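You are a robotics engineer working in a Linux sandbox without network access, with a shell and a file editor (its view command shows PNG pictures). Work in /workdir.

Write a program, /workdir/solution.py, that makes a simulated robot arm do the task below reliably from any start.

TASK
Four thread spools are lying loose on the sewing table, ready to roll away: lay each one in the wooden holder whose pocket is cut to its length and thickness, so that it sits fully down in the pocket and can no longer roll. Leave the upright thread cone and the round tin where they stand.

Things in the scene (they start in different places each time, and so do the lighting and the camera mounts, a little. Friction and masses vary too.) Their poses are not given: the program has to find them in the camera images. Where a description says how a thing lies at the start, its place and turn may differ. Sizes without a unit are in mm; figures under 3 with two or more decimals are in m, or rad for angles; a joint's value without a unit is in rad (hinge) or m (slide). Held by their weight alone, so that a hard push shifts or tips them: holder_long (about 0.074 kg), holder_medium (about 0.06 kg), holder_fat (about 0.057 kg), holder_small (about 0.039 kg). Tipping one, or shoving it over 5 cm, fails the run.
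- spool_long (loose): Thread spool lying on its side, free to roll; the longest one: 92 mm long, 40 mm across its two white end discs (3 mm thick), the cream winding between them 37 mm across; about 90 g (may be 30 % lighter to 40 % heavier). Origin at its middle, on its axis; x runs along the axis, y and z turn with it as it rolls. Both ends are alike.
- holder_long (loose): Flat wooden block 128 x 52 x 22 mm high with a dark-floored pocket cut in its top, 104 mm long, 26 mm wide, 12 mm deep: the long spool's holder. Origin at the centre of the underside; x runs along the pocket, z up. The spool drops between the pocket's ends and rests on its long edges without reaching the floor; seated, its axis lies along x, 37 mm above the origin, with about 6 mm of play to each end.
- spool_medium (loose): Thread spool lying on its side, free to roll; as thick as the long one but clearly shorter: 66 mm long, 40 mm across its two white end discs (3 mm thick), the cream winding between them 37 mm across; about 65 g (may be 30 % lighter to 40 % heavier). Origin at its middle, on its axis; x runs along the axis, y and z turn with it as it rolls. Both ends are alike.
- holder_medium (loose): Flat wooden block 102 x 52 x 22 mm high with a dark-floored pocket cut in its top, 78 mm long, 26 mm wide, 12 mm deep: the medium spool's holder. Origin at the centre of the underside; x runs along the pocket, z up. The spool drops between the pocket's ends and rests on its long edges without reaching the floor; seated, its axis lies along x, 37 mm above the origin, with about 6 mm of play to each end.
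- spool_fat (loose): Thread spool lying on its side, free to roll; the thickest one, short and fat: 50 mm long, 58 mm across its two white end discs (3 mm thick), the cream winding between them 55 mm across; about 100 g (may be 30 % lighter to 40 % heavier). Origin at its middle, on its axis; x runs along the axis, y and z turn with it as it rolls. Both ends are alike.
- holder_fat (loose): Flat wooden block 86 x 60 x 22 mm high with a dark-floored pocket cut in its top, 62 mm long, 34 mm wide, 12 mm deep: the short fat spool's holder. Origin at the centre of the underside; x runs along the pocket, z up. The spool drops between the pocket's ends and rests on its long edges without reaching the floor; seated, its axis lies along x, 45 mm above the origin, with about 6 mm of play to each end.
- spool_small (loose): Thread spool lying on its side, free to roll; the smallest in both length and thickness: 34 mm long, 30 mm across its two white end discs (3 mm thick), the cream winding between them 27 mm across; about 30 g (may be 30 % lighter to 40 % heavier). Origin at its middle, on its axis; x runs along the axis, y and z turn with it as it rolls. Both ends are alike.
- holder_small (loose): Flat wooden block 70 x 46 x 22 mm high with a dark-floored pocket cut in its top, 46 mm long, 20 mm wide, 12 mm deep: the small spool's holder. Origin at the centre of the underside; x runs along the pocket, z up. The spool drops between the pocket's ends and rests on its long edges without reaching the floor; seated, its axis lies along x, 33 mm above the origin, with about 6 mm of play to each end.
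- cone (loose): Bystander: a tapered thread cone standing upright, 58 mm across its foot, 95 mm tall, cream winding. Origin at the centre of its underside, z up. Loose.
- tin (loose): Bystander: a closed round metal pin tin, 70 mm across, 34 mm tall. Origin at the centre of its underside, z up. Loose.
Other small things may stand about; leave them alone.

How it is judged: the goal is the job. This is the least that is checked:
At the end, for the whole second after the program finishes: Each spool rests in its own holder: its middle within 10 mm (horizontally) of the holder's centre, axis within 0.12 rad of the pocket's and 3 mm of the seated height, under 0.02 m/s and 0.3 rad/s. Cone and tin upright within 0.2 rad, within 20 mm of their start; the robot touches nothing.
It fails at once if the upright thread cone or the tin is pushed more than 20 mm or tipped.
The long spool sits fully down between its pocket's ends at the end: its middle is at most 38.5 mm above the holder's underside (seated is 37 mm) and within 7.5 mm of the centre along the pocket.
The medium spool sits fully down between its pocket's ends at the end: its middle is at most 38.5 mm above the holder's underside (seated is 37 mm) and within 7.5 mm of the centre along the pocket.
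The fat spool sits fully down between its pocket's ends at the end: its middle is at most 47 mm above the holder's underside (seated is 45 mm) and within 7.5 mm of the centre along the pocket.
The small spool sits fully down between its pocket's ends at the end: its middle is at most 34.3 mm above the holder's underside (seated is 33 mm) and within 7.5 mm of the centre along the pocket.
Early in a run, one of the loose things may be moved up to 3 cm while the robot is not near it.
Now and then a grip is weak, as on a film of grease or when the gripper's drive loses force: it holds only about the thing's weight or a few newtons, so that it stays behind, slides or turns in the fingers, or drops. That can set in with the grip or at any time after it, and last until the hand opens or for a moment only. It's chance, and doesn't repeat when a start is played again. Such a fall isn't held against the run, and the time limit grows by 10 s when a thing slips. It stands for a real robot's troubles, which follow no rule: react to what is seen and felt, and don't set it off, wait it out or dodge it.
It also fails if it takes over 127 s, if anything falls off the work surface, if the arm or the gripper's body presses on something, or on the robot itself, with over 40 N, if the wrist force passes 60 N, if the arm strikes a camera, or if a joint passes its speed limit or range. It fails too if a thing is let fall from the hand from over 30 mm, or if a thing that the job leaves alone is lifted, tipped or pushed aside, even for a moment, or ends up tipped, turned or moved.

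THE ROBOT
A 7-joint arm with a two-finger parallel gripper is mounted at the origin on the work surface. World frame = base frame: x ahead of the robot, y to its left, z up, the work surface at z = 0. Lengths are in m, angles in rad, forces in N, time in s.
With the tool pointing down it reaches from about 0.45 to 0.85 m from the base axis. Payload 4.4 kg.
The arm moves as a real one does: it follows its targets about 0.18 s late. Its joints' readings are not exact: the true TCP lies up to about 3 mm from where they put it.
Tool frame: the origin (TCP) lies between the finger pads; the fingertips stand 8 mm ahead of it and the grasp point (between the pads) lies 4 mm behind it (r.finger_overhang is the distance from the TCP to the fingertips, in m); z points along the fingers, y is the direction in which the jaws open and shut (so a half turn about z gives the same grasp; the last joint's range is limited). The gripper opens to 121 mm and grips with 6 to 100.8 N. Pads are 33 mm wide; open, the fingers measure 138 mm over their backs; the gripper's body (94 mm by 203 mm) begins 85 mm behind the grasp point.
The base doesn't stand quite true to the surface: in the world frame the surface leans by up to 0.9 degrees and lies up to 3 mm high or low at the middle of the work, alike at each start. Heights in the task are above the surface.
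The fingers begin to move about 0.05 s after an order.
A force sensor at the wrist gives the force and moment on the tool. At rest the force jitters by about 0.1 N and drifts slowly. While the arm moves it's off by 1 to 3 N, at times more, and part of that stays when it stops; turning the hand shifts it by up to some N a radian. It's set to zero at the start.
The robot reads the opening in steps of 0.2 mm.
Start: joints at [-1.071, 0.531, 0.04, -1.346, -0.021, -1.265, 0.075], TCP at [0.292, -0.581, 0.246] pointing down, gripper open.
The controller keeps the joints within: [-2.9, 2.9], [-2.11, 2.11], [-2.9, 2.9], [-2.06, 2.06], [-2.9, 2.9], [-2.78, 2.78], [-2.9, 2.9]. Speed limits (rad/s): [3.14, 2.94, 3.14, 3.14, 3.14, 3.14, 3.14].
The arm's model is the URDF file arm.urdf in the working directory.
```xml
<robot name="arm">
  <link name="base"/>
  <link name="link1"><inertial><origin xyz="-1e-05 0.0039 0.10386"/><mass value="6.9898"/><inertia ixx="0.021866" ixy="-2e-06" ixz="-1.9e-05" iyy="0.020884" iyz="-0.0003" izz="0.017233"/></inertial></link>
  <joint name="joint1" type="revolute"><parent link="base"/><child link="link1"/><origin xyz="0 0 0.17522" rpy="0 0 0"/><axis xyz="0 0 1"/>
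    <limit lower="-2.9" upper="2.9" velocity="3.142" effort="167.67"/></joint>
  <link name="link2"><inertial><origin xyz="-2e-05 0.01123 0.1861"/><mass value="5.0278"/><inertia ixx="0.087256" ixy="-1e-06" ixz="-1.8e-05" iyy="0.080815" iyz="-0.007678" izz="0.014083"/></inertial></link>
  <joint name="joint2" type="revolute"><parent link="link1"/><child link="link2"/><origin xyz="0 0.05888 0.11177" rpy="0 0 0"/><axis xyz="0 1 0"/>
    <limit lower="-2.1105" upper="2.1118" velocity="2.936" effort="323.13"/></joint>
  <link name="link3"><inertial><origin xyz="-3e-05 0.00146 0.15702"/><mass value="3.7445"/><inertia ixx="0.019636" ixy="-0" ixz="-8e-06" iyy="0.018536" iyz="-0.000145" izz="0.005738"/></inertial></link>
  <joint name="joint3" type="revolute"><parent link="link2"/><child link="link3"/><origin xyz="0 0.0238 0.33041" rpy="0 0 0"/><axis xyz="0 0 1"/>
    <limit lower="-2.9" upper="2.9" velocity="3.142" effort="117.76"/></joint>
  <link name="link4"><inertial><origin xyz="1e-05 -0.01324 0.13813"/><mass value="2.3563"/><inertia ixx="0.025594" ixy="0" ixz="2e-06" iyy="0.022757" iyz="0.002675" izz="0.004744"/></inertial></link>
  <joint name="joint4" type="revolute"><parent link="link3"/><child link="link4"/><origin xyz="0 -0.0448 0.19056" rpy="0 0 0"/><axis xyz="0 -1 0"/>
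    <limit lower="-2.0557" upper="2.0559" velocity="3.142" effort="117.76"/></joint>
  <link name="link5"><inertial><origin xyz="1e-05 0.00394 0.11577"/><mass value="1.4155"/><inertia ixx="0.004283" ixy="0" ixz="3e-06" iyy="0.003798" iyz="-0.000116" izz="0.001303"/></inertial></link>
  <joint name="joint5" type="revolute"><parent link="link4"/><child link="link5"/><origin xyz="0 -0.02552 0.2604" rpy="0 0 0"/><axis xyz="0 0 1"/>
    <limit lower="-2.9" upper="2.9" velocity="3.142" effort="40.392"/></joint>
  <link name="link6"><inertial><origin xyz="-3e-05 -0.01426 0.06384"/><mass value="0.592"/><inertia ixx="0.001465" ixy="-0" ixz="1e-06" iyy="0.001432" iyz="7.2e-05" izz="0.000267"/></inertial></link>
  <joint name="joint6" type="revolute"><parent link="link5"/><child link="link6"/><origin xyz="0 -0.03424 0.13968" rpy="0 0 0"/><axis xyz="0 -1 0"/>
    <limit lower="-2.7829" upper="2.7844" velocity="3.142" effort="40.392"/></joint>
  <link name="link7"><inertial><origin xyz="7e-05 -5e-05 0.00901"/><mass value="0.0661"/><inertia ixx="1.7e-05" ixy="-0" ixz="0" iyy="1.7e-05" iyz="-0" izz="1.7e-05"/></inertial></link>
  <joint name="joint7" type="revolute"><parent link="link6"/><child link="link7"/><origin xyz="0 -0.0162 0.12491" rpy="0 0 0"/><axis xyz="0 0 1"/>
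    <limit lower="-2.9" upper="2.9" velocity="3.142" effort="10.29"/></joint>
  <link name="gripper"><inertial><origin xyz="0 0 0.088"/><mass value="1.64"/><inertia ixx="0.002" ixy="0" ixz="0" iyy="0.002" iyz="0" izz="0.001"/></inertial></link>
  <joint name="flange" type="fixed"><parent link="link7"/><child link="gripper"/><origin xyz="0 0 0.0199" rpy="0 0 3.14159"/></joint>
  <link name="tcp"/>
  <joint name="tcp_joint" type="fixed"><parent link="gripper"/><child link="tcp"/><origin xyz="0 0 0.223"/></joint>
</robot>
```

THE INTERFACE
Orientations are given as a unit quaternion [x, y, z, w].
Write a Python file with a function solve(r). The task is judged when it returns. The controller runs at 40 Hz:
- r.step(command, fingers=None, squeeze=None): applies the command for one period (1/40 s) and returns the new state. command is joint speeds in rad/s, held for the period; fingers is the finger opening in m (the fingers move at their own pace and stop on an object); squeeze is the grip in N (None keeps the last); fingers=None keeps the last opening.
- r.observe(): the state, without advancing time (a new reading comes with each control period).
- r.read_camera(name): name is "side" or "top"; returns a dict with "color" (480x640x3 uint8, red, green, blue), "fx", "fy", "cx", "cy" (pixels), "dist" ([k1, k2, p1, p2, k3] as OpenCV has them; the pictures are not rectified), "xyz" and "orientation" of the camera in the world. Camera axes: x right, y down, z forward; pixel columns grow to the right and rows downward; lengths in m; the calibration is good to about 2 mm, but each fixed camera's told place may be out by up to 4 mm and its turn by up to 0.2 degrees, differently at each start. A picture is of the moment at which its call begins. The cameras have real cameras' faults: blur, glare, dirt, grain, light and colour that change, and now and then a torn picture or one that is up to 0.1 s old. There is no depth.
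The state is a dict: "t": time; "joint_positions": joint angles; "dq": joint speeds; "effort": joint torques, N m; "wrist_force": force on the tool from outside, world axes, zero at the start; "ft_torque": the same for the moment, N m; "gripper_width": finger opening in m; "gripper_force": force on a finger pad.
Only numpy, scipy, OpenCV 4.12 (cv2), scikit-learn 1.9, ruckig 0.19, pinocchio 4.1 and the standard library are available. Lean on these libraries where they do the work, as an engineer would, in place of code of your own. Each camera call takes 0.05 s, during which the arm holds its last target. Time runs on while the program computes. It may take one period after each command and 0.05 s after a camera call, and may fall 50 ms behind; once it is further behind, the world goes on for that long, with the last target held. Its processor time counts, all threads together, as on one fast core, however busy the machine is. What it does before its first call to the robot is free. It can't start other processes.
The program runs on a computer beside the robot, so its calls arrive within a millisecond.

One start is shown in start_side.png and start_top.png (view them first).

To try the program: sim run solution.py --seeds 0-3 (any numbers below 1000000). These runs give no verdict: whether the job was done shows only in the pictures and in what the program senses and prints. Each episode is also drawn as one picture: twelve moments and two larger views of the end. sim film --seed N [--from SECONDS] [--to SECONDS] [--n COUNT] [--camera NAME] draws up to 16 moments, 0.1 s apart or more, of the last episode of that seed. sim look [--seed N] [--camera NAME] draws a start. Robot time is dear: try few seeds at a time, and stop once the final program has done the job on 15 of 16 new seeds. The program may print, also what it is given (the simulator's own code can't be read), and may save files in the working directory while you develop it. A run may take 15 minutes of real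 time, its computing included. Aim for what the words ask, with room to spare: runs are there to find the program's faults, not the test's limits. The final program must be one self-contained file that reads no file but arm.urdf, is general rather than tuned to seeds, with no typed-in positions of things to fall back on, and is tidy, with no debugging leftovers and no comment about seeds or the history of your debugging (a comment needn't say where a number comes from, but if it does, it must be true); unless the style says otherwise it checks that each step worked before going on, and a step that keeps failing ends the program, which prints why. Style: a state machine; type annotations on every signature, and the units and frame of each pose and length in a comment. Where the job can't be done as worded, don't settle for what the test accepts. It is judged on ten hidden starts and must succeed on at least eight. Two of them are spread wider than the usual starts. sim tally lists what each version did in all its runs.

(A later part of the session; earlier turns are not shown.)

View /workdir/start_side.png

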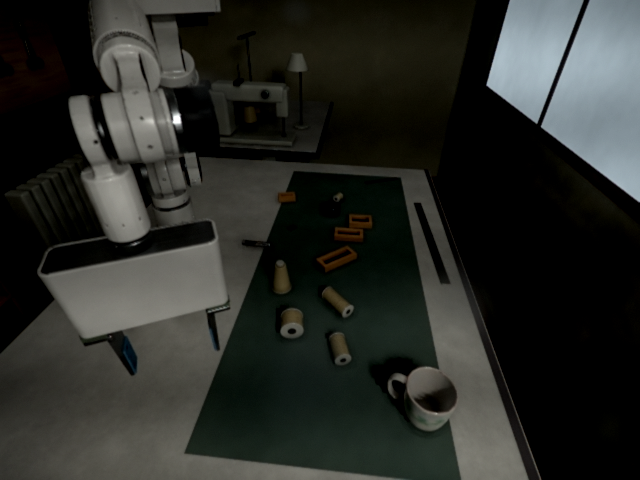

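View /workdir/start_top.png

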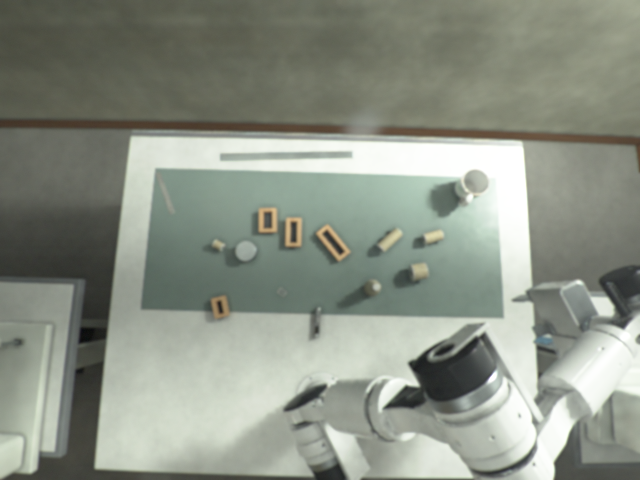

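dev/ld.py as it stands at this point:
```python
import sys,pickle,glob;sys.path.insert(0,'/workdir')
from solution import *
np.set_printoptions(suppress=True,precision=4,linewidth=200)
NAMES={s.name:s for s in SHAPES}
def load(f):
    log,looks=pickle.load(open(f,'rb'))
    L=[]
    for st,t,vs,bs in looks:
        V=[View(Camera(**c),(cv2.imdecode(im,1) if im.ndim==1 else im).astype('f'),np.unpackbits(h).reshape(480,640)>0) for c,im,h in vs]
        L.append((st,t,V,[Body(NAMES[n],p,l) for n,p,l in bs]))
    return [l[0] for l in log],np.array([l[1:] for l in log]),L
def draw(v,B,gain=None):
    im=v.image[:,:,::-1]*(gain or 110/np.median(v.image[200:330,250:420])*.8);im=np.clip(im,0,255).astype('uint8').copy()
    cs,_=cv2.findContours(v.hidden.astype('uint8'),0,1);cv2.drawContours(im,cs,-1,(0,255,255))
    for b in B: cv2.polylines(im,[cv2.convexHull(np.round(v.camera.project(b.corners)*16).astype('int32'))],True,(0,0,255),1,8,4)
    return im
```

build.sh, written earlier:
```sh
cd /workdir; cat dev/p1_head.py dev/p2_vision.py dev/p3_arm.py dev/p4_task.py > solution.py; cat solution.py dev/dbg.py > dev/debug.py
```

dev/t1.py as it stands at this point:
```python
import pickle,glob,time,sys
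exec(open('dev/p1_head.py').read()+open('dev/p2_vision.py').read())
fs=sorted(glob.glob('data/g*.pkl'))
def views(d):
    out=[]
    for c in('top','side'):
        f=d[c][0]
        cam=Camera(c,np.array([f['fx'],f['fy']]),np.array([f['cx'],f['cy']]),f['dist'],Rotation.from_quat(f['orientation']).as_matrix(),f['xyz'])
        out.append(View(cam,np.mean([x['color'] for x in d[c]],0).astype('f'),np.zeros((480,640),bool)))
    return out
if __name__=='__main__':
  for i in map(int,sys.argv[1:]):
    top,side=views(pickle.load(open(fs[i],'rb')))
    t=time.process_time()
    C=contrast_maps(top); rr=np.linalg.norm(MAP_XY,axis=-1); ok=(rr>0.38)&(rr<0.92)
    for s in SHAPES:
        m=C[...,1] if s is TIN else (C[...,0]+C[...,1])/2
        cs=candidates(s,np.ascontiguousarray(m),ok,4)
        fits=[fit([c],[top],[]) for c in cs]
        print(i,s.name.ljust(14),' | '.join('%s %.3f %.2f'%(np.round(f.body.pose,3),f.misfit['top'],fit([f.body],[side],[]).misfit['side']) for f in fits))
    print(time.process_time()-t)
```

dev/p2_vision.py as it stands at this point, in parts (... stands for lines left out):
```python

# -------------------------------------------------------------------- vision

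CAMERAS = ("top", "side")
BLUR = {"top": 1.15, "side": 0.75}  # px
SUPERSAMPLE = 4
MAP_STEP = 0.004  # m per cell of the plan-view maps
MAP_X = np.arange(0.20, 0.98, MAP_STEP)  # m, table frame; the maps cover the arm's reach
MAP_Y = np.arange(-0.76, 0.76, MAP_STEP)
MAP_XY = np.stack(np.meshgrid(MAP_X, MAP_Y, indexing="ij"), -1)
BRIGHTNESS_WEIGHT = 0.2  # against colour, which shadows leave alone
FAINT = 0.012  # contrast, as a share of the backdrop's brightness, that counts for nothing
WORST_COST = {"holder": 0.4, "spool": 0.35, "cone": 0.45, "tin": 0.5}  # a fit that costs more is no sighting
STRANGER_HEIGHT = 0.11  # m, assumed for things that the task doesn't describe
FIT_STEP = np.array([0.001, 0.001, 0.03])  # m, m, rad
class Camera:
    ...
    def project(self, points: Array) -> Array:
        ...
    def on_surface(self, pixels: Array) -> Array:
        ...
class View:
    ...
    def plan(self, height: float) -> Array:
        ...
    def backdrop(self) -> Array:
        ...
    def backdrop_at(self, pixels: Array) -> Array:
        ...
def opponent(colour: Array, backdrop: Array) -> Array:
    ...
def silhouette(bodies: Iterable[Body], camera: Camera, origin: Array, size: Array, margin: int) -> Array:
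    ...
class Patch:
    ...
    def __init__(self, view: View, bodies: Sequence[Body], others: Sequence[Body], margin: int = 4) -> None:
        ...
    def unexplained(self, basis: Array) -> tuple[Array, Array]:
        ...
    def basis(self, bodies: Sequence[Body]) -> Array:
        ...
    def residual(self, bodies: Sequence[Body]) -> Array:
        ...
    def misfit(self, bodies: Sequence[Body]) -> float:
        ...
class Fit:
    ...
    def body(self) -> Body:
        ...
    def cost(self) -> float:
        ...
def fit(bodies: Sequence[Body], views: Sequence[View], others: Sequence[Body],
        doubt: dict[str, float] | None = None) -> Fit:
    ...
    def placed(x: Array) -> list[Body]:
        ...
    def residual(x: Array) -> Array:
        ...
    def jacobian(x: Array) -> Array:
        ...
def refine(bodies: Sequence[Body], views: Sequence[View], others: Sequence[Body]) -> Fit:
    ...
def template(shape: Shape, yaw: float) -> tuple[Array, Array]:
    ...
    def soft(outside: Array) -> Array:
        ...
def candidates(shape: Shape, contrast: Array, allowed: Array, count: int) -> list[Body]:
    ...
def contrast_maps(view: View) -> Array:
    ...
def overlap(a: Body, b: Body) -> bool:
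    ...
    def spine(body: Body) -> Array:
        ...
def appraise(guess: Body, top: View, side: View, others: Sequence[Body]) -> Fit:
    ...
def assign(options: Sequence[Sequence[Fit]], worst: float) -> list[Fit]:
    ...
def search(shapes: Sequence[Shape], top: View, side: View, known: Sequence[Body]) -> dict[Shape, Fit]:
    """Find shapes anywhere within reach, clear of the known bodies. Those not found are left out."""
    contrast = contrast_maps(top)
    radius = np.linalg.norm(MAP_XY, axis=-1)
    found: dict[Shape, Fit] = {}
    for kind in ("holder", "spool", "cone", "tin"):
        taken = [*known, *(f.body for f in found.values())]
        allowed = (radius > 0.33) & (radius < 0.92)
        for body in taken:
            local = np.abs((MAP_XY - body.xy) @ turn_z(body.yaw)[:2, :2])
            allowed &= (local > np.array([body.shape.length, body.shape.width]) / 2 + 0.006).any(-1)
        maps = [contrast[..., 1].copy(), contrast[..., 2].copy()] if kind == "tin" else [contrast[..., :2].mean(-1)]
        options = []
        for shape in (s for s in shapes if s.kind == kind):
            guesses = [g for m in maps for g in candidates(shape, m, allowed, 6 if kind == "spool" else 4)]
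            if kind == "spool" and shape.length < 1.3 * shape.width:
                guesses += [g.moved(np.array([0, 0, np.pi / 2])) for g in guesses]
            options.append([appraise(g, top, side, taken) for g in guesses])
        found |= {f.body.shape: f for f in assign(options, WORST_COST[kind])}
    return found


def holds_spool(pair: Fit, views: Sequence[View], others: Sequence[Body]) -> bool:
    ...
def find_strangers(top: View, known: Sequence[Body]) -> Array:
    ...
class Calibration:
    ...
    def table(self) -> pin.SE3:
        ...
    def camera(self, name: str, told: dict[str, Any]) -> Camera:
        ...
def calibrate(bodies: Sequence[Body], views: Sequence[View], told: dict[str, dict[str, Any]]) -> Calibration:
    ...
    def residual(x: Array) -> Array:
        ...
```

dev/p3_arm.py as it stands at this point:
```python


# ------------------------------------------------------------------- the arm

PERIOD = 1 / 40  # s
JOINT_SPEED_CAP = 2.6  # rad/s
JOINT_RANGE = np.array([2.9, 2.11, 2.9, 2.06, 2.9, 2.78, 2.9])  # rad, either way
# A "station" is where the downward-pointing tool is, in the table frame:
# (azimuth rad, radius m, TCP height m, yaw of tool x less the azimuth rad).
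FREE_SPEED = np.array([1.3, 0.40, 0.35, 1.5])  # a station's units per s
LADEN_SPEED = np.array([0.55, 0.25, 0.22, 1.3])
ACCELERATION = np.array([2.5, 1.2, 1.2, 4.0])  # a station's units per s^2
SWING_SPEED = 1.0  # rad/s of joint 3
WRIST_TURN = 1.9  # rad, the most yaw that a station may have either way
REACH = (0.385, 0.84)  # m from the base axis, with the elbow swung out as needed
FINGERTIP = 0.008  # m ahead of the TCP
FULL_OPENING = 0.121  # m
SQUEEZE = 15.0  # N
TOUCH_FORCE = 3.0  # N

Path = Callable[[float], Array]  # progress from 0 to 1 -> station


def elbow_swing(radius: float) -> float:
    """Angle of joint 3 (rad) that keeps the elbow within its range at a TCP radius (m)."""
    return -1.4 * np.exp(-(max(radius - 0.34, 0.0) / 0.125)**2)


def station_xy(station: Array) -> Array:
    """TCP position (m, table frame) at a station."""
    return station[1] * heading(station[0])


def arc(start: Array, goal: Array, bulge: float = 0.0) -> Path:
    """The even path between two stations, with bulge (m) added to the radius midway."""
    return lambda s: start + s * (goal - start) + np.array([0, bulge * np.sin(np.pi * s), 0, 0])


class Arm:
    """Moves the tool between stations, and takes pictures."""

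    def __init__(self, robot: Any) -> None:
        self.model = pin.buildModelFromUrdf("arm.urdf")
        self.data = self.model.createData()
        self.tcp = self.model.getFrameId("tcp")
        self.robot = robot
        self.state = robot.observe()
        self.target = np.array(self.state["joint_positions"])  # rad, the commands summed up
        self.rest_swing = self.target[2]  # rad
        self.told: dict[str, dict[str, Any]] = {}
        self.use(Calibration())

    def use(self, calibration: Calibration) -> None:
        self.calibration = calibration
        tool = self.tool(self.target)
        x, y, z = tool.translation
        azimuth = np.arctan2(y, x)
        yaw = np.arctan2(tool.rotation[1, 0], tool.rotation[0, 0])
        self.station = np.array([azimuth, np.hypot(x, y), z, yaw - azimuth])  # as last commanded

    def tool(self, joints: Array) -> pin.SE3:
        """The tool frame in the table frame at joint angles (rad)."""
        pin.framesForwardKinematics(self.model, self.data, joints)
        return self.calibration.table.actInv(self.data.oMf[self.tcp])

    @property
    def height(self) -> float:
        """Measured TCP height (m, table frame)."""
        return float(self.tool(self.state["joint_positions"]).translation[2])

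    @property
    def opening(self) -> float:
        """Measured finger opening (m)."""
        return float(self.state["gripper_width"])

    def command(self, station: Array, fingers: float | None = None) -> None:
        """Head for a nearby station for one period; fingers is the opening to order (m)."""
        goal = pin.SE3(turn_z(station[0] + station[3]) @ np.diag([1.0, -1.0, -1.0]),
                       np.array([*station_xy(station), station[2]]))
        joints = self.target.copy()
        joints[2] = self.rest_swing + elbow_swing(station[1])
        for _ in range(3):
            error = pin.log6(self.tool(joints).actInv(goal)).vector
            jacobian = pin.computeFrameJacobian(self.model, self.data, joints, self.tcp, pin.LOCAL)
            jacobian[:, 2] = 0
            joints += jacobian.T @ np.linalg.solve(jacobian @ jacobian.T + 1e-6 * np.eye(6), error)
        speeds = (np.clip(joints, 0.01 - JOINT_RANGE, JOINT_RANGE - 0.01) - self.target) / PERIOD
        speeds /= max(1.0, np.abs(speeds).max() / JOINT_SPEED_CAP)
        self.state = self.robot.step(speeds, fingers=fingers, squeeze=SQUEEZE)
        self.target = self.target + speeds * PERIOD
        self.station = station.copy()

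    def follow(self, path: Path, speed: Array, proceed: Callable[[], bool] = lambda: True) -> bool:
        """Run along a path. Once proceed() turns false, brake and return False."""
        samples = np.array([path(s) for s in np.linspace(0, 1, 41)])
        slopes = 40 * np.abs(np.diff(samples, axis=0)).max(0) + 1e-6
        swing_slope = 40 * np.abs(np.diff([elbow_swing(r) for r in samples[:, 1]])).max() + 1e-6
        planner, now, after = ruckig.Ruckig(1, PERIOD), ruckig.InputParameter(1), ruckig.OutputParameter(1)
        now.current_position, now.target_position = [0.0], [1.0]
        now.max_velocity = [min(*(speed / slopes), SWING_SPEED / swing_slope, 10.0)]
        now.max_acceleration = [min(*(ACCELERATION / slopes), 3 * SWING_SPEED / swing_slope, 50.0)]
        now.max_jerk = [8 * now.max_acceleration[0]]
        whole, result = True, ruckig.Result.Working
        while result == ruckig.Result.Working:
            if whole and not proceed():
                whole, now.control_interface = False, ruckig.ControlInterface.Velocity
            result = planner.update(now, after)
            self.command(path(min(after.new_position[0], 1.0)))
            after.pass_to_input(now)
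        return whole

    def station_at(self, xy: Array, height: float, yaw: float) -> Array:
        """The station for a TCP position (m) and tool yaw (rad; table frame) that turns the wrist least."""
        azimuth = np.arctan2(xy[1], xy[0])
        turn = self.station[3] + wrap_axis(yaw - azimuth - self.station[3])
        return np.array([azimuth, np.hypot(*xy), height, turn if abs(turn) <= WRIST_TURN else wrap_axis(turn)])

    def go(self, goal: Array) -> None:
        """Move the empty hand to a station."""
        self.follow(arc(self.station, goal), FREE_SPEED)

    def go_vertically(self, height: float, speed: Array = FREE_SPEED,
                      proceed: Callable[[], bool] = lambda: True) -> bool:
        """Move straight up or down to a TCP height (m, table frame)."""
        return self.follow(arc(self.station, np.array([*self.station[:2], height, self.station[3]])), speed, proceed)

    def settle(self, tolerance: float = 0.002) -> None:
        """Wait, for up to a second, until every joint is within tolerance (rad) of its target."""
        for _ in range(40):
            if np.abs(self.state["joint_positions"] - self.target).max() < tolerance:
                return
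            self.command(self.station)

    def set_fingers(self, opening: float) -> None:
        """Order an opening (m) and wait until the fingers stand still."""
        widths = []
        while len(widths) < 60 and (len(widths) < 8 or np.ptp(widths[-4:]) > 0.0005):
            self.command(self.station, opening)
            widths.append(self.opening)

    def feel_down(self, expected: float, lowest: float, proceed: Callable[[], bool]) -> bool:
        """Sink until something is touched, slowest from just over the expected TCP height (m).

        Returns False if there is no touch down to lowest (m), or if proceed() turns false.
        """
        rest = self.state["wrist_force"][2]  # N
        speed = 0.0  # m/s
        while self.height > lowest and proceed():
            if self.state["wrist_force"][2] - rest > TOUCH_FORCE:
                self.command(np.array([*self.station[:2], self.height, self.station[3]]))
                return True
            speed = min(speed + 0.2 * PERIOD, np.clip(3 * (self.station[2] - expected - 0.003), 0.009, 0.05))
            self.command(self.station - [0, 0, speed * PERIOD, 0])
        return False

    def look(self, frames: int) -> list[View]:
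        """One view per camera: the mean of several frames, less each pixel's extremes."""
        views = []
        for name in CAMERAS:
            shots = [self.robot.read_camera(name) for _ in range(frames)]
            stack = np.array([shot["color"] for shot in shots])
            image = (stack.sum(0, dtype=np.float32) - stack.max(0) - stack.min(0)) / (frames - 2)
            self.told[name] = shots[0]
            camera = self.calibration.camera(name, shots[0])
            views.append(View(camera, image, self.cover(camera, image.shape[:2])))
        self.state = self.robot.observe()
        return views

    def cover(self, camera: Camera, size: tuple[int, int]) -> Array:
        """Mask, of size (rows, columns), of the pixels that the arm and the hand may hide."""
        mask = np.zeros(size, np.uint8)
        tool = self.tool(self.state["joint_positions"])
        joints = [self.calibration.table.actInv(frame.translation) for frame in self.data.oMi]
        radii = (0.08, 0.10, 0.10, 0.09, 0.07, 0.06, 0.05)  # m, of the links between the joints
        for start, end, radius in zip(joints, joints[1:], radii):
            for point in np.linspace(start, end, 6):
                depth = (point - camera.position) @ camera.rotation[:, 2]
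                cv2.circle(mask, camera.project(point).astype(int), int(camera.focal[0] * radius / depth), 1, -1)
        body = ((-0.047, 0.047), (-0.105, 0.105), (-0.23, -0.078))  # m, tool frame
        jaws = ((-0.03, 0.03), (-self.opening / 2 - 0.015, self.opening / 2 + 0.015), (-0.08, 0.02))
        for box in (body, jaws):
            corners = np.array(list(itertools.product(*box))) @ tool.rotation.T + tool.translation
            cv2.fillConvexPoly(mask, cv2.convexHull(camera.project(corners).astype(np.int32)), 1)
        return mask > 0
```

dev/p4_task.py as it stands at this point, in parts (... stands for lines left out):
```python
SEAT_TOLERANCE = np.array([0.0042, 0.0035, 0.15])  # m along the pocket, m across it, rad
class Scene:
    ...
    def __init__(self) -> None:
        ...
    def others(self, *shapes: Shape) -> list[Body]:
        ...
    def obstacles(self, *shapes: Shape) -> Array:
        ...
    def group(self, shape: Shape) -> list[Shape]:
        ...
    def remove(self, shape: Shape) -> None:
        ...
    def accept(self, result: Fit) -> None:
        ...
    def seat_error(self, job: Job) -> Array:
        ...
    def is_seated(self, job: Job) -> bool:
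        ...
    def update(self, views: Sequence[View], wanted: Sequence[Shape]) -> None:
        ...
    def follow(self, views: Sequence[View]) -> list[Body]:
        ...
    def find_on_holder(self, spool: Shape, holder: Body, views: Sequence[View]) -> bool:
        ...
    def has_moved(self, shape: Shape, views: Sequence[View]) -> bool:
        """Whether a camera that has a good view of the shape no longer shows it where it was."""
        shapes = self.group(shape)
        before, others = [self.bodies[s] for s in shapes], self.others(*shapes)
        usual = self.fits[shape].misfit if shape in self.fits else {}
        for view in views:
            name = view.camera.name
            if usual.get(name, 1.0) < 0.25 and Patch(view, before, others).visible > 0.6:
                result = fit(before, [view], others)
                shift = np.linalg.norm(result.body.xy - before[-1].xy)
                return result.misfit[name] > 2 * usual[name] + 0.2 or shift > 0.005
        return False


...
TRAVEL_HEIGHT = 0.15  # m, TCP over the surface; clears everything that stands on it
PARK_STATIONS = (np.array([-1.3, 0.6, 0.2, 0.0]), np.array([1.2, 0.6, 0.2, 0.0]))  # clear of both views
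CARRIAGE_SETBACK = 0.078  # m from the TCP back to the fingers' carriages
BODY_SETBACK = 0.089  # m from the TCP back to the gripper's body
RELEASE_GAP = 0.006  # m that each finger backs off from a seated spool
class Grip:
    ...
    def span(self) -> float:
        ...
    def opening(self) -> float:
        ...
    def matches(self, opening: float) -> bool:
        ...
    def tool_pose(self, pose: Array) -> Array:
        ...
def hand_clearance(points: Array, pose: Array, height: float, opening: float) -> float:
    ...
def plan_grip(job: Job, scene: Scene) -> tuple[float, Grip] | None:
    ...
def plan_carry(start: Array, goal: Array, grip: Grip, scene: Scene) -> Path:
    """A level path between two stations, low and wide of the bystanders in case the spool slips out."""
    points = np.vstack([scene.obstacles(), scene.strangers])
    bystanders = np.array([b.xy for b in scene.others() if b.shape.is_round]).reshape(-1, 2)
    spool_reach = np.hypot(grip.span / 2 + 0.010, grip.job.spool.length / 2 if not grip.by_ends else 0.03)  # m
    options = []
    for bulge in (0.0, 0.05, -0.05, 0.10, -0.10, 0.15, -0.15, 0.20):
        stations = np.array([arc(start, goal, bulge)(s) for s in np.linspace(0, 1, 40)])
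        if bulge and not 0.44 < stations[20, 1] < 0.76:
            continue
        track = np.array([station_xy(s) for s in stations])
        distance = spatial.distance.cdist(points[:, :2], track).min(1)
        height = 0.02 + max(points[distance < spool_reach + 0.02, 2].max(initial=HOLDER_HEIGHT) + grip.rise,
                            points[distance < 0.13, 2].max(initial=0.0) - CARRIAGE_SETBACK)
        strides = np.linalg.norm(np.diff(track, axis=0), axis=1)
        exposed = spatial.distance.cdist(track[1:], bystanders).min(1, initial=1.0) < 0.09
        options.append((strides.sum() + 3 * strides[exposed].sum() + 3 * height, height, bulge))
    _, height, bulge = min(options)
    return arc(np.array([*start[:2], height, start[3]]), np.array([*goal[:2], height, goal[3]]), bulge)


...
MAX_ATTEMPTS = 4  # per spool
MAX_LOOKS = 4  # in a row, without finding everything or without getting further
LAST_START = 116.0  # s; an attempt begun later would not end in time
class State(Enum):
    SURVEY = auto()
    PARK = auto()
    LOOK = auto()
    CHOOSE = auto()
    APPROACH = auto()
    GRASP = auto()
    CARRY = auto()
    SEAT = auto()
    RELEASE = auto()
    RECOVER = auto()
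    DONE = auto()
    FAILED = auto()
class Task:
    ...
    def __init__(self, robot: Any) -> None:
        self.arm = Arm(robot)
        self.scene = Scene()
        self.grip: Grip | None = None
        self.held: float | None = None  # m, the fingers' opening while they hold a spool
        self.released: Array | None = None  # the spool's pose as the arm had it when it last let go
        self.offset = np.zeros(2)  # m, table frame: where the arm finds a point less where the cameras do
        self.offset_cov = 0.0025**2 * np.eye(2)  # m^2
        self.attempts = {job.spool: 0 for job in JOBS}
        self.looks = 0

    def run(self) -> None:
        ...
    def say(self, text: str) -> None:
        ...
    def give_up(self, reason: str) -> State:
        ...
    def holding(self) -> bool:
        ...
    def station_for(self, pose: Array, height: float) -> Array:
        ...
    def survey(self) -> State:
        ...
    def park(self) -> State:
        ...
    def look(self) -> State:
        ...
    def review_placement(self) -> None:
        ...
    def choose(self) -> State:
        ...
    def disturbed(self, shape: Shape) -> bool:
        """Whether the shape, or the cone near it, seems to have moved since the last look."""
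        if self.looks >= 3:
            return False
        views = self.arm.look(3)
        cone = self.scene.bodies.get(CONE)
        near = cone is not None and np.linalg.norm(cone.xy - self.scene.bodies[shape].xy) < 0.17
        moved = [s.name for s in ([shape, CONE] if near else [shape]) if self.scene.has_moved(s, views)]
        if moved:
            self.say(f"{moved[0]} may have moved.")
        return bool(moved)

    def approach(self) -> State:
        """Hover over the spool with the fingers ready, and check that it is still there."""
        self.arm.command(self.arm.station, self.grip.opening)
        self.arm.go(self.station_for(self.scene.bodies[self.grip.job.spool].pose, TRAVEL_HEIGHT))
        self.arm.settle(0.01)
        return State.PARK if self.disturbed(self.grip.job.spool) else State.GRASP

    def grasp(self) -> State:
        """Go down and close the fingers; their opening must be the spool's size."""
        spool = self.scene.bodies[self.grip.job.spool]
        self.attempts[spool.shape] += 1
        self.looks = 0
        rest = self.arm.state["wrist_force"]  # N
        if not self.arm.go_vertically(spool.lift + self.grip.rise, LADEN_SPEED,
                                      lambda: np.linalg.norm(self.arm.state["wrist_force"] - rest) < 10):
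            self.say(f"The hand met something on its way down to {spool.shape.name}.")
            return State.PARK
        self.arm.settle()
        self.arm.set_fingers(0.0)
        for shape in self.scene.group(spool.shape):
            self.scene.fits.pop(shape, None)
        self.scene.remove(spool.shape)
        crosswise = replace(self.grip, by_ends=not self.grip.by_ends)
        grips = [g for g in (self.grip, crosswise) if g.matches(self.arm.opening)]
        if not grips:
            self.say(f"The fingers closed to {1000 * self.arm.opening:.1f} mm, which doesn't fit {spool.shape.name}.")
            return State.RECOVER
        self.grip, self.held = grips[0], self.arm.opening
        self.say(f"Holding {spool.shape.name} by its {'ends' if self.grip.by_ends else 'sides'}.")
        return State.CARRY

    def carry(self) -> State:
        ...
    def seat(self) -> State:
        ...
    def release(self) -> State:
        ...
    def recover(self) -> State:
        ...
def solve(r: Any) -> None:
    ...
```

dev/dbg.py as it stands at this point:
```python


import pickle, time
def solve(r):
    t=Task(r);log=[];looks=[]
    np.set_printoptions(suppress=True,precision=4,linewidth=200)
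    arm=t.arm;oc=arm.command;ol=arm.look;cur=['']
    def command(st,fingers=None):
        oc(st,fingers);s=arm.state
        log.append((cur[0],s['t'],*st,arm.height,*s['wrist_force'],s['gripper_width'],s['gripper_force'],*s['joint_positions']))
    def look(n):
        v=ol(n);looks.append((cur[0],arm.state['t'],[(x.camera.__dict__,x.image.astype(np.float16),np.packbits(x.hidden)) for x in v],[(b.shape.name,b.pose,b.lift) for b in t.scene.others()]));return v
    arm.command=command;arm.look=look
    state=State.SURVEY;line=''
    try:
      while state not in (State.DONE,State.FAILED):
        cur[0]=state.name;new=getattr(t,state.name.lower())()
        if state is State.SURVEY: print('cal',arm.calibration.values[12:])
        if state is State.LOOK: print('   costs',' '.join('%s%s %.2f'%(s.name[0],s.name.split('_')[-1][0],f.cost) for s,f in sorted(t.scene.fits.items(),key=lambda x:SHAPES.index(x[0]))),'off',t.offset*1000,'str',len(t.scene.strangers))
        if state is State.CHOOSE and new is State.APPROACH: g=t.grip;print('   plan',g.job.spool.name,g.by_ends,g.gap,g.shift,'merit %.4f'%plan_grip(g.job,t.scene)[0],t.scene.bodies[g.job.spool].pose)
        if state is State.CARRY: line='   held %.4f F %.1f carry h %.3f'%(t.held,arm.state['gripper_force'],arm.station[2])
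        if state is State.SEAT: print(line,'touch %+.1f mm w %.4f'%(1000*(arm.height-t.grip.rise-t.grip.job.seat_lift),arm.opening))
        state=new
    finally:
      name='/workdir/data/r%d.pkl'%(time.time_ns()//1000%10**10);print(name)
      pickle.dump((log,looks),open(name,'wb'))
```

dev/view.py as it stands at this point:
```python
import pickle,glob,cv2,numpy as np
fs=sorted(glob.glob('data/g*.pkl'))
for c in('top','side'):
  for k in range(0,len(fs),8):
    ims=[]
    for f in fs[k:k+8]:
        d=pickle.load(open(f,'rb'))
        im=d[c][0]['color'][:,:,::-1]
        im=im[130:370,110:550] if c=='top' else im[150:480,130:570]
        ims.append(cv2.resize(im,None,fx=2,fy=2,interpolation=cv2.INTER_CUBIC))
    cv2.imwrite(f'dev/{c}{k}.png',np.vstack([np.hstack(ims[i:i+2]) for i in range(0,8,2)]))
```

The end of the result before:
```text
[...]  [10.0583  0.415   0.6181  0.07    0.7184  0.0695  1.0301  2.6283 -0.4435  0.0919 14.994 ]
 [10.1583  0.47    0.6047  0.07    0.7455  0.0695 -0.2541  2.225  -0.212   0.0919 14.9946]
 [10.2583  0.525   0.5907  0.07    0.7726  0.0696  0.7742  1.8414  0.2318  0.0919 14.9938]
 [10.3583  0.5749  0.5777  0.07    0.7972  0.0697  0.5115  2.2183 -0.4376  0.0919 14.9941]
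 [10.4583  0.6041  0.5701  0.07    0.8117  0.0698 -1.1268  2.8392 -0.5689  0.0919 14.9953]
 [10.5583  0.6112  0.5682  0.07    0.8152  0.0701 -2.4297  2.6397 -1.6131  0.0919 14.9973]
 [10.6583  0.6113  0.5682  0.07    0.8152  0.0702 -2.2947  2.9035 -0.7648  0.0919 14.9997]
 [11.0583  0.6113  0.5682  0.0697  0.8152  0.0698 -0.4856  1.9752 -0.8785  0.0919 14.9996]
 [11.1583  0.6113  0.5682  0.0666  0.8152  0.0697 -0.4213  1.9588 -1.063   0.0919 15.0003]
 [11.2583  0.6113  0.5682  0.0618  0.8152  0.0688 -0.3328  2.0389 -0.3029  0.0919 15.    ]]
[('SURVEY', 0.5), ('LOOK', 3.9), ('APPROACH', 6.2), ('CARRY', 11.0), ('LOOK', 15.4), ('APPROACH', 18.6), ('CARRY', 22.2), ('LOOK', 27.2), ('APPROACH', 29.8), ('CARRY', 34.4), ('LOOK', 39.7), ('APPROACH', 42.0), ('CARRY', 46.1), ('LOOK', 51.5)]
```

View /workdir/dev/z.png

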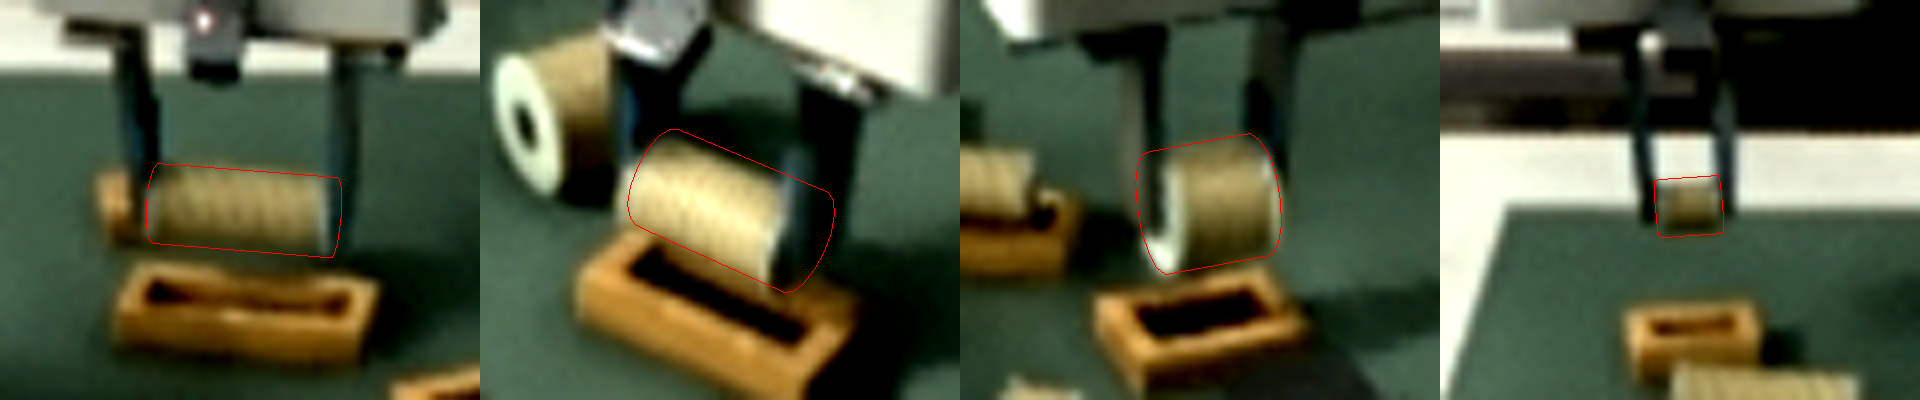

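```bash
cd /workdir; python - <<'E'
def sub(f,pairs):
    s=open(f).read()
    for a,b in pairs:
        assert a in s,(f,a); s=s.replace(a,b)
    open(f,'w').write(s)
sub('dev/p2_vision.py',[("(radius > 0.33) & (radius < 0.92)","(radius > REACH[0]) & (radius < REACH[1])"),
("MAP_STEP = ","REACH = (0.385, 0.84)  # m from the base axis, with the elbow swung out as needed\nMAP_STEP = ")])
sub('dev/p3_arm.py',[("REACH = (0.385, 0.84)  # m from the base axis, with the elbow swung out as needed\n",""),
("(0.08, 0.10, 0.10, 0.09, 0.07, 0.06, 0.05)","(0.08, 0.13, 0.13, 0.14, 0.10, 0.09, 0.08)")])
sub('dev/p4_task.py',[('''        for view in views:
            name = view.camera.name
            if usual.get(name, 1.0) < 0.25 and Patch(view, before, others).visible > 0.6:
                result = fit(before, [view], others)
                shift = np.linalg.norm(result.body.xy - before[-1].xy)
                return result.misfit[name] > 2 * usual[name] + 0.2 or shift > 0.005
        return False
''','''        votes = []
        for view in views:
            name = view.camera.name
            if usual.get(name, 1.0) < 0.25 and Patch(view, before, others).visible > 0.6:
                result = fit(before, [view], others)
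                shift = np.linalg.norm(result.body.xy - before[-1].xy)
                votes.append(result.misfit[name] > 2 * usual[name] + 0.2 or shift > 0.005)
        return bool(votes) and all(votes)
'''),
('Whether a camera that has a good view of the shape no longer shows it where it was.','Whether the cameras that have a good view of the shape no longer show it where it was.'),
('''        """Whether the shape, or the cone near it, seems to have moved since the last look."""
        if self.looks >= 3:
            return False
        views = self.arm.look(3)
        cone = self.scene.bodies.get(CONE)
        near = cone is not None and np.linalg.norm(cone.xy - self.scene.bodies[shape].xy) < 0.17
        moved = [s.name for s in ([shape, CONE] if near else [shape]) if self.scene.has_moved(s, views)]
        if moved:
            self.say(f"{moved[0]} may have moved.")
        return bool(moved)
''','''        """Whether the shape seems to have moved since the last look.

        The hand spoils this view, so a doubt is overruled if a clear look has since found no change.
        """
        xy = self.scene.bodies[shape].xy
        if self.doubted is not None and np.linalg.norm(xy - self.doubted) < 0.003:
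            return False
        moved = self.scene.has_moved(shape, self.arm.look(3))
        if moved:
            self.doubted = xy
            self.say(f"{shape.name} may have moved.")
        return moved
'''),
("        self.looks = 0\n\n    def run","        self.looks = 0  # since the fingers last opened or closed\n        self.doubted: Array | None = None  # m, table frame: where something last seemed to have moved from\n\n    def run"),
("spool_reach + 0.02, 2]","spool_reach + 0.035, 2]"),
('''        self.arm.command(self.arm.station, self.grip.opening)
''','''        if self.looks > MAX_LOOKS:
            return self.give_up(f"{self.grip.job.spool.name} keeps moving")
        self.arm.command(self.arm.station, self.grip.opening)
'''),
])
sub('dev/dbg.py',[("x.image.astype(np.float16)","x.image.round().astype(np.uint8)"),
("print(line,","print(line,'minF %.1f'%min(l[11] for l in log[k0:]),"),
("        if state is State.CARRY:","        if state is State.GRASP: k0=len(log)\n        if state is State.CARRY and t.held:"),
])
E
sh dev/build.sh; rm data/r* data/e*
cat > dev/t4.py <<'E'
from ld import *
import time
for i,f in enumerate(sorted(glob.glob('data/g*.pkl'))):
    d=pickle.load(open(f,'rb'))
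    class R:
        n=0
        def observe(s):return d['s']
        def read_camera(s,c): s.n+=1;return d[c][s.n%6]
    t=Task(R());t0=time.process_time();t.survey();st=t.look()
    sc=t.scene
    print(i,st.name,'%.1f'%(time.process_time()-t0),' '.join('%.2f'%sc.fits[s].cost for s in SHAPES if s in sc.fits),sc.bodies[TIN].xy.round(2),sc.bodies[CONE].xy.round(2),end=' ')
    for j in JOBS:
        p=plan_grip(j,sc);print(p and '%s %.0f/%.0f m%.0f |'%('E' if p[1].by_ends else 'S',p[1].gap*1e3,p[1].shift*1e3,p[0]*1e3),end=' ')
    print()
E
OMP_NUM_THREADS=1 python dev/t4.py;  sim run dev/debug.py --seeds 2-5
```

```text
0 CHOOSE 3.8 0.04 0.03 0.04 0.03 0.06 0.06 0.02 0.07 0.05 0.25 [ 0.41 -0.26] [0.55 0.29] E 12/0 m17 | E 12/0 m17 | E 12/0 m17 | E 12/0 m17 | 
1 CHOOSE 3.5 0.03 0.03 0.03 0.03 0.03 0.04 0.05 0.03 0.07 0.29 [ 0.66 -0.2 ] [0.51 0.22] E 12/0 m17 | E 12/0 m17 | E 12/0 m17 | E 12/0 m17 | 
2 CHOOSE 3.6 0.08 0.05 0.03 0.02 0.07 0.03 0.03 0.08 0.08 0.20 [ 0.52 -0.26] [0.57 0.28] E 12/0 m17 | E 12/0 m17 | E 12/0 m17 | E 12/0 m17 | 
3 CHOOSE 3.9 0.04 0.02 0.04 0.02 0.03 0.02 0.04 0.03 0.10 0.38 [0.63 0.14] [ 0.5  -0.25] E 12/0 m17 | E 12/0 m17 | E 12/0 m17 | E 12/0 m17 | 
4 CHOOSE 3.3 0.05 0.05 0.07 0.04 0.02 0.04 0.04 0.03 0.19 0.26 [0.58 0.19] [ 0.47 -0.2 ] E 12/0 m17 | E 12/0 m17 | E 12/0 m17 | E 12/0 m17 | 
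5 CHOOSE 3.4 0.03 0.05 0.06 0.04 0.03 0.04 0.06 0.05 0.13 0.15 [0.52 0.21] [ 0.51 -0.26] E 12/0 m17 | E 12/0 m17 | E 12/0 m17 | E 12/0 m17 | 
6 CHOOSE 3.5 0.03 0.03 0.05 0.03 0.03 0.03 0.04 0.05 0.24 0.12 [0.56 0.23] [ 0.55 -0.21] E 12/0 m17 | E 12/0 m17 | E 12/0 m17 | E 12/0 m17 | 
7 CHOOSE 3.5 0.02 0.02 0.03 0.02 0.02 0.02 0.05 0.04 0.23 0.20 [0.56 0.19] [ 0.42 -0.38] E 12/0 m17 | E 12/0 m17 | E 12/0 m17 | E 12/0 m17 | 
8 CHOOSE 3.0 0.03 0.03 0.03 0.03 0.04 0.03 0.04 0.03 0.16 0.19 [0.53 0.26] [ 0.51 -0.25] E 12/0 m17 | E 12/0 m17 | E 12/0 m17 | E 12/0 m17 | 
9 CHOOSE 3.6 0.05 0.15 0.06 0.13 0.05 0.04 0.06 0.06 0.11 0.38 [ 0.48 -0.26] [0.53 0.27] S 12/0 m13 | E 12/0 m17 | E 12/0 m17 | E 12/0 m17 | 
10 CHOOSE 3.5 0.04 0.03 0.05 0.06 0.02 0.08 0.04 0.05 0.10 0.23 [ 0.52 -0.23] [0.53 0.28] E 12/0 m17 | E 12/0 m17 | E 12/0 m17 | E 12/0 m17 | 
11 CHOOSE 3.3 0.11 0.07 0.08 0.14 0.14 0.03 0.17 0.07 0.08 0.21 [ 0.48 -0.21] [0.49 0.24] E 12/0 m17 | E 12/0 m17 | E 12/0 m17 | E 12/0 m17 | 
12 CHOOSE 3.6 0.03 0.03 0.03 0.02 0.04 0.03 0.03 0.04 0.10 0.23 [0.51 0.39] [ 0.57 -0.35] E 12/0 m17 | E 12/0 m17 | E 12/0 m17 | E 12/0 m17 | 
13 CHOOSE 4.0 0.05 0.07 0.08 0.20 0.04 0.05 0.05 0.06 0.24 0.41 [ 0.54 -0.25] [0.52 0.27] E 12/0 m17 | E 12/0 m17 | E 12/0 m17 | E 12/0 m17 | 
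14 CHOOSE 3.3 0.03 0.06 0.05 0.02 0.02 0.03 0.04 0.03 0.07 0.21 [ 0.5  -0.25] [0.53 0.19] E 12/0 m17 | E 12/0 m17 | E 12/0 m17 | E 12/0 m17 | 
15 CHOOSE 3.4 0.06 0.05 0.03 0.03 0.02 0.05 0.03 0.05 0.10 0.15 [0.62 0.23] [ 0.48 -0.27] E 12/0 m17 | E 12/0 m17 | E 12/0 m17 | E 12/0 m17 | 
seed 2: ran (63.58 s, 6.35 s of it while the program computed)
  peaks (forces smoothed over 0.04 s; joint_speed as a share of its limit): {'wrist_N': 13.71, 'joint_speed': 0.54}
  printed:
    cal [ 0.0004  0.0045 -0.0057]
       costs hl 0.02 hm 0.03 hf 0.03 hs 0.02 sl 0.03 sm 0.04 sf 0.05 ss 0.03 cc 0.07 tt 0.29 off [0. 0.] str 2007
       plan spool_long True 0.012 0.0 merit 0.0170 [ 0.4961 -0.2859  0.5484]
    [  8.0 s] Holding spool_long by its ends.
       held 0.0919 F 15.0 carry h 0.062 minF 15.0 touch +3.0 mm w 0.0919
    [ 15.8 s] spool_long is seated: -0.8 mm along, -3.0 mm across, -0.02 rad.
       costs hl 0.09 hm 0.03 hf 0.02 hs 0.02 sl 0.09 sm 0.04 sf 0.05 ss 0.04 cc 0.08 tt 0.28 off [-0.7188  0.6192] str 2087
       plan spool_medium True 0.012 0.0 merit 0.0170 [ 0.6836 -0.1122  2.9928]
    [ 19.6 s] Holding spool_medium by its ends.
    [ 24.7 s] holder_medium was not felt.
       held 0.0661 F 15.0 carry h 0.074 minF 14.9 touch -8.1 mm w 0.0661
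    [ 28.1 s] spool_medium is not seated: +4.6 mm along, +2.4 mm across, +0.02 rad.
       costs hl 0.09 hm 0.05 hf 0.03 hs 0.02 sl 0.09 sm 0.05 sf 0.05 ss 0.04 cc 0.08 tt 0.27 off [-5.9225 -5.098 ] str 1952
       plan spool_fat True 0.012 0.0 merit 0.0170 [0.583  0.32   1.7429]
    [ 31.3 s] Holding spool_fat by its ends.
       held 0.0499 F 15.0 carry h 0.106 minF 15.0 touch -0.1 mm w 0.0499
    [ 39.6 s] spool_fat is seated: -1.3 mm along, +1.7 mm across, -0.03 rad.
       costs hl 0.09 hm 0.06 hf 0.06 hs 0.02 sl 0.09 sm 0.06 sf 0.06 ss 0.03 cc 0.08 tt 0.27 off [-5.0868 -4.4253] str 2034
       plan spool_small True 0.012 0.0 merit 0.0170 [0.3974 0.3949 0.7669]
    [ 44.0 s] Holding spool_small by its ends.
       held 0.0340 F 15.0 carry h 0.065 minF 15.0 touch -0.2 mm w 0.0340
    [ 52.3 s] spool_small is seated: -2.3 mm along, +1.8 mm across, +0.00 rad.
       costs hl 0.09 hm 0.05 hf 0.06 hs 0.03 sl 0.09 sm 0.05 sf 0.06 ss 0.03 cc 0.07 tt 0.27 off [-3.6285 -4.6592] str 2029
       plan spool_medium True 0.012 0.0 merit 0.0170 [0.6694 0.1129 0.7591]
    [ 55.7 s] Holding spool_medium by its ends.
       held 0.0661 F 15.0 carry h 0.062 minF 15.0 touch +0.2 mm w 0.0661
    [ 62.2 s] spool_medium is seated: -0.1 mm along, +2.6 mm across, +0.01 rad.
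       costs hl 0.09 hm 0.05 hf 0.06 hs 0.03 sl 0.09 sm 0.05 sf 0.06 ss 0.03 cc 0.08 tt 0.27 off [-3.8593 -5.1993] str 1973
    [ 62.2 s] All four spools are seated.
    /workdir/data/r9720964074.pkl
seed 3: ran (52.93 s, 5.33 s of it while the program computed)
  peaks (forces smoothed over 0.04 s; joint_speed as a share of its limit): {'wrist_N': 4.87, 'joint_speed': 0.48}
  printed:
    cal [-0.0002  0.0009 -0.0089]
       costs hl 0.04 hm 0.04 hf 0.04 hs 0.03 sl 0.05 sm 0.06 sf 0.02 ss 0.08 cc 0.05 tt 0.25 off [0. 0.] str 2023
       plan spool_long True 0.012 0.0 merit 0.0170 [ 0.5866 -0.337   0.8003]
    [  8.0 s] Holding spool_long by its ends.
       held 0.0919 F 15.0 carry h 0.062 minF 15.0 touch -4.3 mm w 0.0919
    [ 16.5 s] spool_long is seated: +0.0 mm along, +0.0 mm across, -0.00 rad.
       costs hl 0.07 hm 0.04 hf 0.03 hs 0.03 sl 0.07 sm 0.08 sf 0.03 ss 0.10 cc 0.06 tt 0.26 off [ 0.012  -0.0072] str 2068
       plan spool_medium True 0.012 0.0 merit 0.0170 [ 0.422  -0.3815  0.0381]
    [ 20.8 s] Holding spool_medium by its ends.
       held 0.0661 F 15.0 carry h 0.074 minF 15.0 touch +0.8 mm w 0.0661
    [ 28.4 s] spool_medium is seated: -0.4 mm along, -1.4 mm across, -0.04 rad.
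       costs hl 0.07 hm 0.07 hf 0.03 hs 0.03 sl 0.07 sm 0.07 sf 0.03 ss 0.09 cc 0.07 tt 0.30 off [-0.213  -0.0346] str 2204
       plan spool_small True 0.012 0.0 merit 0.0170 [0.7186 0.0249 1.7407]
    [ 32.2 s] Holding spool_small by its ends.
       held 0.0340 F 15.0 carry h 0.060 minF 15.0 touch +1.1 mm w 0.0340
    [ 39.7 s] spool_small is seated: +1.2 mm along, -1.2 mm across, -0.04 rad.
       costs hl 0.07 hm 0.07 hf 0.03 hs 0.05 sl 0.07 sm 0.07 sf 0.03 ss 0.05 cc 0.06 tt 0.32 off [ 0.238 -0.437] str 2053
       plan spool_fat True 0.012 0.0 merit 0.0166 [0.6295 0.3278 0.3802]
    [ 43.2 s] Holding spool_fat by its ends.
       held 0.0499 F 14.9 carry h 0.144 minF 14.9 touch -0.3 mm w 0.0499
    [ 51.6 s] spool_fat is seated: -0.2 mm along, +0.6 mm across, +0.02 rad.
       costs hl 0.07 hm 0.07 hf 0.04 hs 0.05 sl 0.07 sm 0.07 sf 0.04 ss 0.05 cc 0.06 tt 0.31 off [ 0.2049 -0.474 ] str 2081
    [ 51.6 s] All four spools are seated.
    /workdir/data/r9697940267.pkl
seed 4: ran (87.28 s, 7.16 s of it while the program computed)
  peaks (forces smoothed over 0.04 s; joint_speed as a share of its limit): {'wrist_N': 5.41, 'joint_speed': 0.5}
  printed:
    cal [ 0.0001  0.0021 -0.0019]
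       costs hl 0.05 hm 0.05 hf 0.06 hs 0.04 sl 0.02 sm 0.04 sf 0.04 ss 0.03 cc 0.20 tt 0.26 off [0. 0.] str 2025
       plan spool_long True 0.012 0.0 merit 0.0170 [0.4775 0.2407 0.8727]
    [  8.7 s] Holding spool_long by its ends.
    [ 11.8 s] holder_long may have moved.
       costs hl 0.04 hm 0.05 hf 0.05 hs 0.03 sm 0.06 sf 0.05 ss 0.02 cc 0.24 tt 0.27 off [0. 0.] str 1976
       held 0.0919 F 15.0 carry h 0.074 minF 14.9 touch -3.1 mm w 0.0919
    [ 25.3 s] spool_long is not seated: +4.6 mm along, -1.0 mm across, -0.01 rad.
       costs hl 0.05 hm 0.05 hf 0.05 hs 0.03 sl 0.05 sm 0.07 sf 0.05 ss 0.02 cc 0.24 tt 0.27 off [ 2.7879 -1.5981] str 1981
       plan spool_fat True 0.012 0.0 merit 0.0170 [ 0.5693 -0.1482  0.5385]
    [ 29.1 s] Holding spool_fat by its ends.
       held 0.0499 F 15.0 carry h 0.090 minF 15.0 touch +0.2 mm w 0.0499
    [ 41.6 s] spool_fat is seated: +1.3 mm along, -1.2 mm across, -0.00 rad.
       costs hl 0.05 hm 0.05 hf 0.10 hs 0.03 sl 0.05 sm 0.07 sf 0.10 ss 0.02 cc 0.26 tt 0.27 off [ 2.0256 -2.1434] str 2098
       plan spool_small True 0.012 0.0 merit 0.0170 [0.6598 0.2332 2.6884]
    [ 45.6 s] Holding spool_small by its ends.
       held 0.0350 F 14.7 carry h 0.072 minF 14.7 touch -0.7 mm w 0.0350
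    [ 52.6 s] spool_small is seated: +2.2 mm along, -0.3 mm across, +0.00 rad.
       costs hl 0.05 hm 0.05 hf 0.11 hs 0.04 sl 0.05 sm 0.06 sf 0.11 ss 0.04 cc 0.23 tt 0.27 off [ 2.791 -2.991] str 1966
       plan spool_medium True 0.012 0.0 merit 0.0167 [ 0.5079 -0.2856  2.5787]
    [ 56.6 s] Holding spool_medium by its ends.
       held 0.0661 F 14.9 carry h 0.135 minF 14.9 touch -0.6 mm w 0.0661
    [ 66.9 s] spool_medium is seated: -2.2 mm along, +2.7 mm across, +0.01 rad.
       costs hl 0.05 hm 0.11 hf 0.10 hs 0.04 sl 0.05 sm 0.11 sf 0.10 ss 0.04 cc 0.21 tt 0.27 off [ 3.3007 -1.9545] str 2110
       plan spool_long True 0.012 0.0 merit 0.0170 [0.4993 0.0903 2.6115]
    [ 70.7 s] Holding spool_long by its ends.
    [ 71.3 s] spool_long has slipped out.
       costs hl 0.05 hm 0.10 hf 0.11 hs 0.04 sl 0.05 sm 0.10 sf 0.11 ss 0.04 cc 0.18 tt 0.27 off [ 3.3007 -1.9545] str 1968
       plan spool_long True 0.012 0.0 merit 0.0170 [0.4979 0.0895 2.6005]
    [ 79.1 s] Holding spool_long by its ends.
       held 0.0922 F 15.0 carry h 0.097 minF 15.0 touch +1.7 mm w 0.0922
    [ 85.9 s] spool_long is seated: -1.1 mm along, -0.1 mm across, -0.01 rad.
       costs hl 0.04 hm 0.10 hf 0.11 hs 0.04 sl 0.04 sm 0.10 sf 0.11 ss 0.04 cc 0.19 tt 0.27 off [ 3.0218 -1.699 ] str 1959
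    [ 85.9 s] All four spools are seated.
    /workdir/data/r9749242196.pkl
seed 5: ran (61.53 s, 5.47 s of it while the program computed)
  peaks (forces smoothed over 0.04 s; joint_speed as a share of its limit): {'wrist_N': 5.28, 'joint_speed': 0.5}
  printed:
    cal [ 0.0006  0.0022 -0.0032]
       costs hl 0.03 hm 0.04 hf 0.05 hs 0.03 sl 0.02 sm 0.04 sf 0.06 ss 0.05 cc 0.12 tt 0.15 off [0. 0.] str 2387
       plan spool_long True 0.012 0.0 merit 0.0170 [ 0.6853 -0.1871  0.7578]
    [  7.7 s] Holding spool_long by its ends.
       held 0.0919 F 15.0 carry h 0.098 minF 15.0 touch +0.0 mm w 0.0919
    [ 16.4 s] spool_long is seated: +2.0 mm along, +0.9 mm across, -0.01 rad.
       costs hl 0.03 hm 0.03 hf 0.05 hs 0.03 sl 0.03 sm 0.03 sf 0.05 ss 0.06 cc 0.12 tt 0.16 off [ 1.3658 -1.2277] str 2294
       plan spool_medium True 0.012 0.0 merit 0.0170 [0.4423 0.3588 2.7224]
    [ 19.6 s] Holding spool_medium by its ends.
       held 0.0661 F 15.0 carry h 0.098 minF 15.0 touch +2.2 mm w 0.0661
    [ 29.4 s] spool_medium is seated: +0.5 mm along, -1.2 mm across, -0.03 rad.
       costs hl 0.03 hm 0.05 hf 0.05 hs 0.03 sl 0.03 sm 0.05 sf 0.03 ss 0.05 cc 0.10 tt 0.15 off [ 1.9265 -0.9583] str 2570
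       plan spool_fat True 0.012 0.0 merit 0.0170 [0.6817 0.1189 2.1603]
    [ 33.2 s] Holding spool_fat by its ends.
       held 0.0499 F 15.0 carry h 0.106 minF 15.0 touch +1.3 mm w 0.0499
    [ 42.8 s] spool_fat is seated: +2.6 mm along, +2.9 mm across, +0.01 rad.
       costs hl 0.03 hm 0.05 hf 0.16 hs 0.04 sl 0.03 sm 0.05 sf 0.16 ss 0.05 cc 0.10 tt 0.15 off [ 0.9322 -2.5707] str 2569
       plan spool_small True 0.012 0.0 merit 0.0166 [ 0.458  -0.3644  1.2891]
    [ 45.9 s] Holding spool_small by its ends.
       held 0.0338 F 15.0 carry h 0.065 minF 15.0 touch -0.6 mm w 0.0338
    [ 60.2 s] spool_small is seated: +1.9 mm along, -0.9 mm across, -0.02 rad.
       costs hl 0.03 hm 0.05 hf 0.15 hs 0.04 sl 0.03 sm 0.05 sf 0.15 ss 0.04 cc 0.14 tt 0.16 off [ 1.447  -3.0791] str 2303
    [ 60.2 s] All four spools are seated.
    /workdir/data/r9700780307.pkl
seed 2 drawn, picture: /workdir/pics/film_25_2.png
seed 3 drawn, picture: /workdir/pics/film_25_3.png
seed 4 drawn, picture: /workdir/pics/film_25_4.png
seed 5 drawn, picture: /workdir/pics/film_25_5.png
4 run
```

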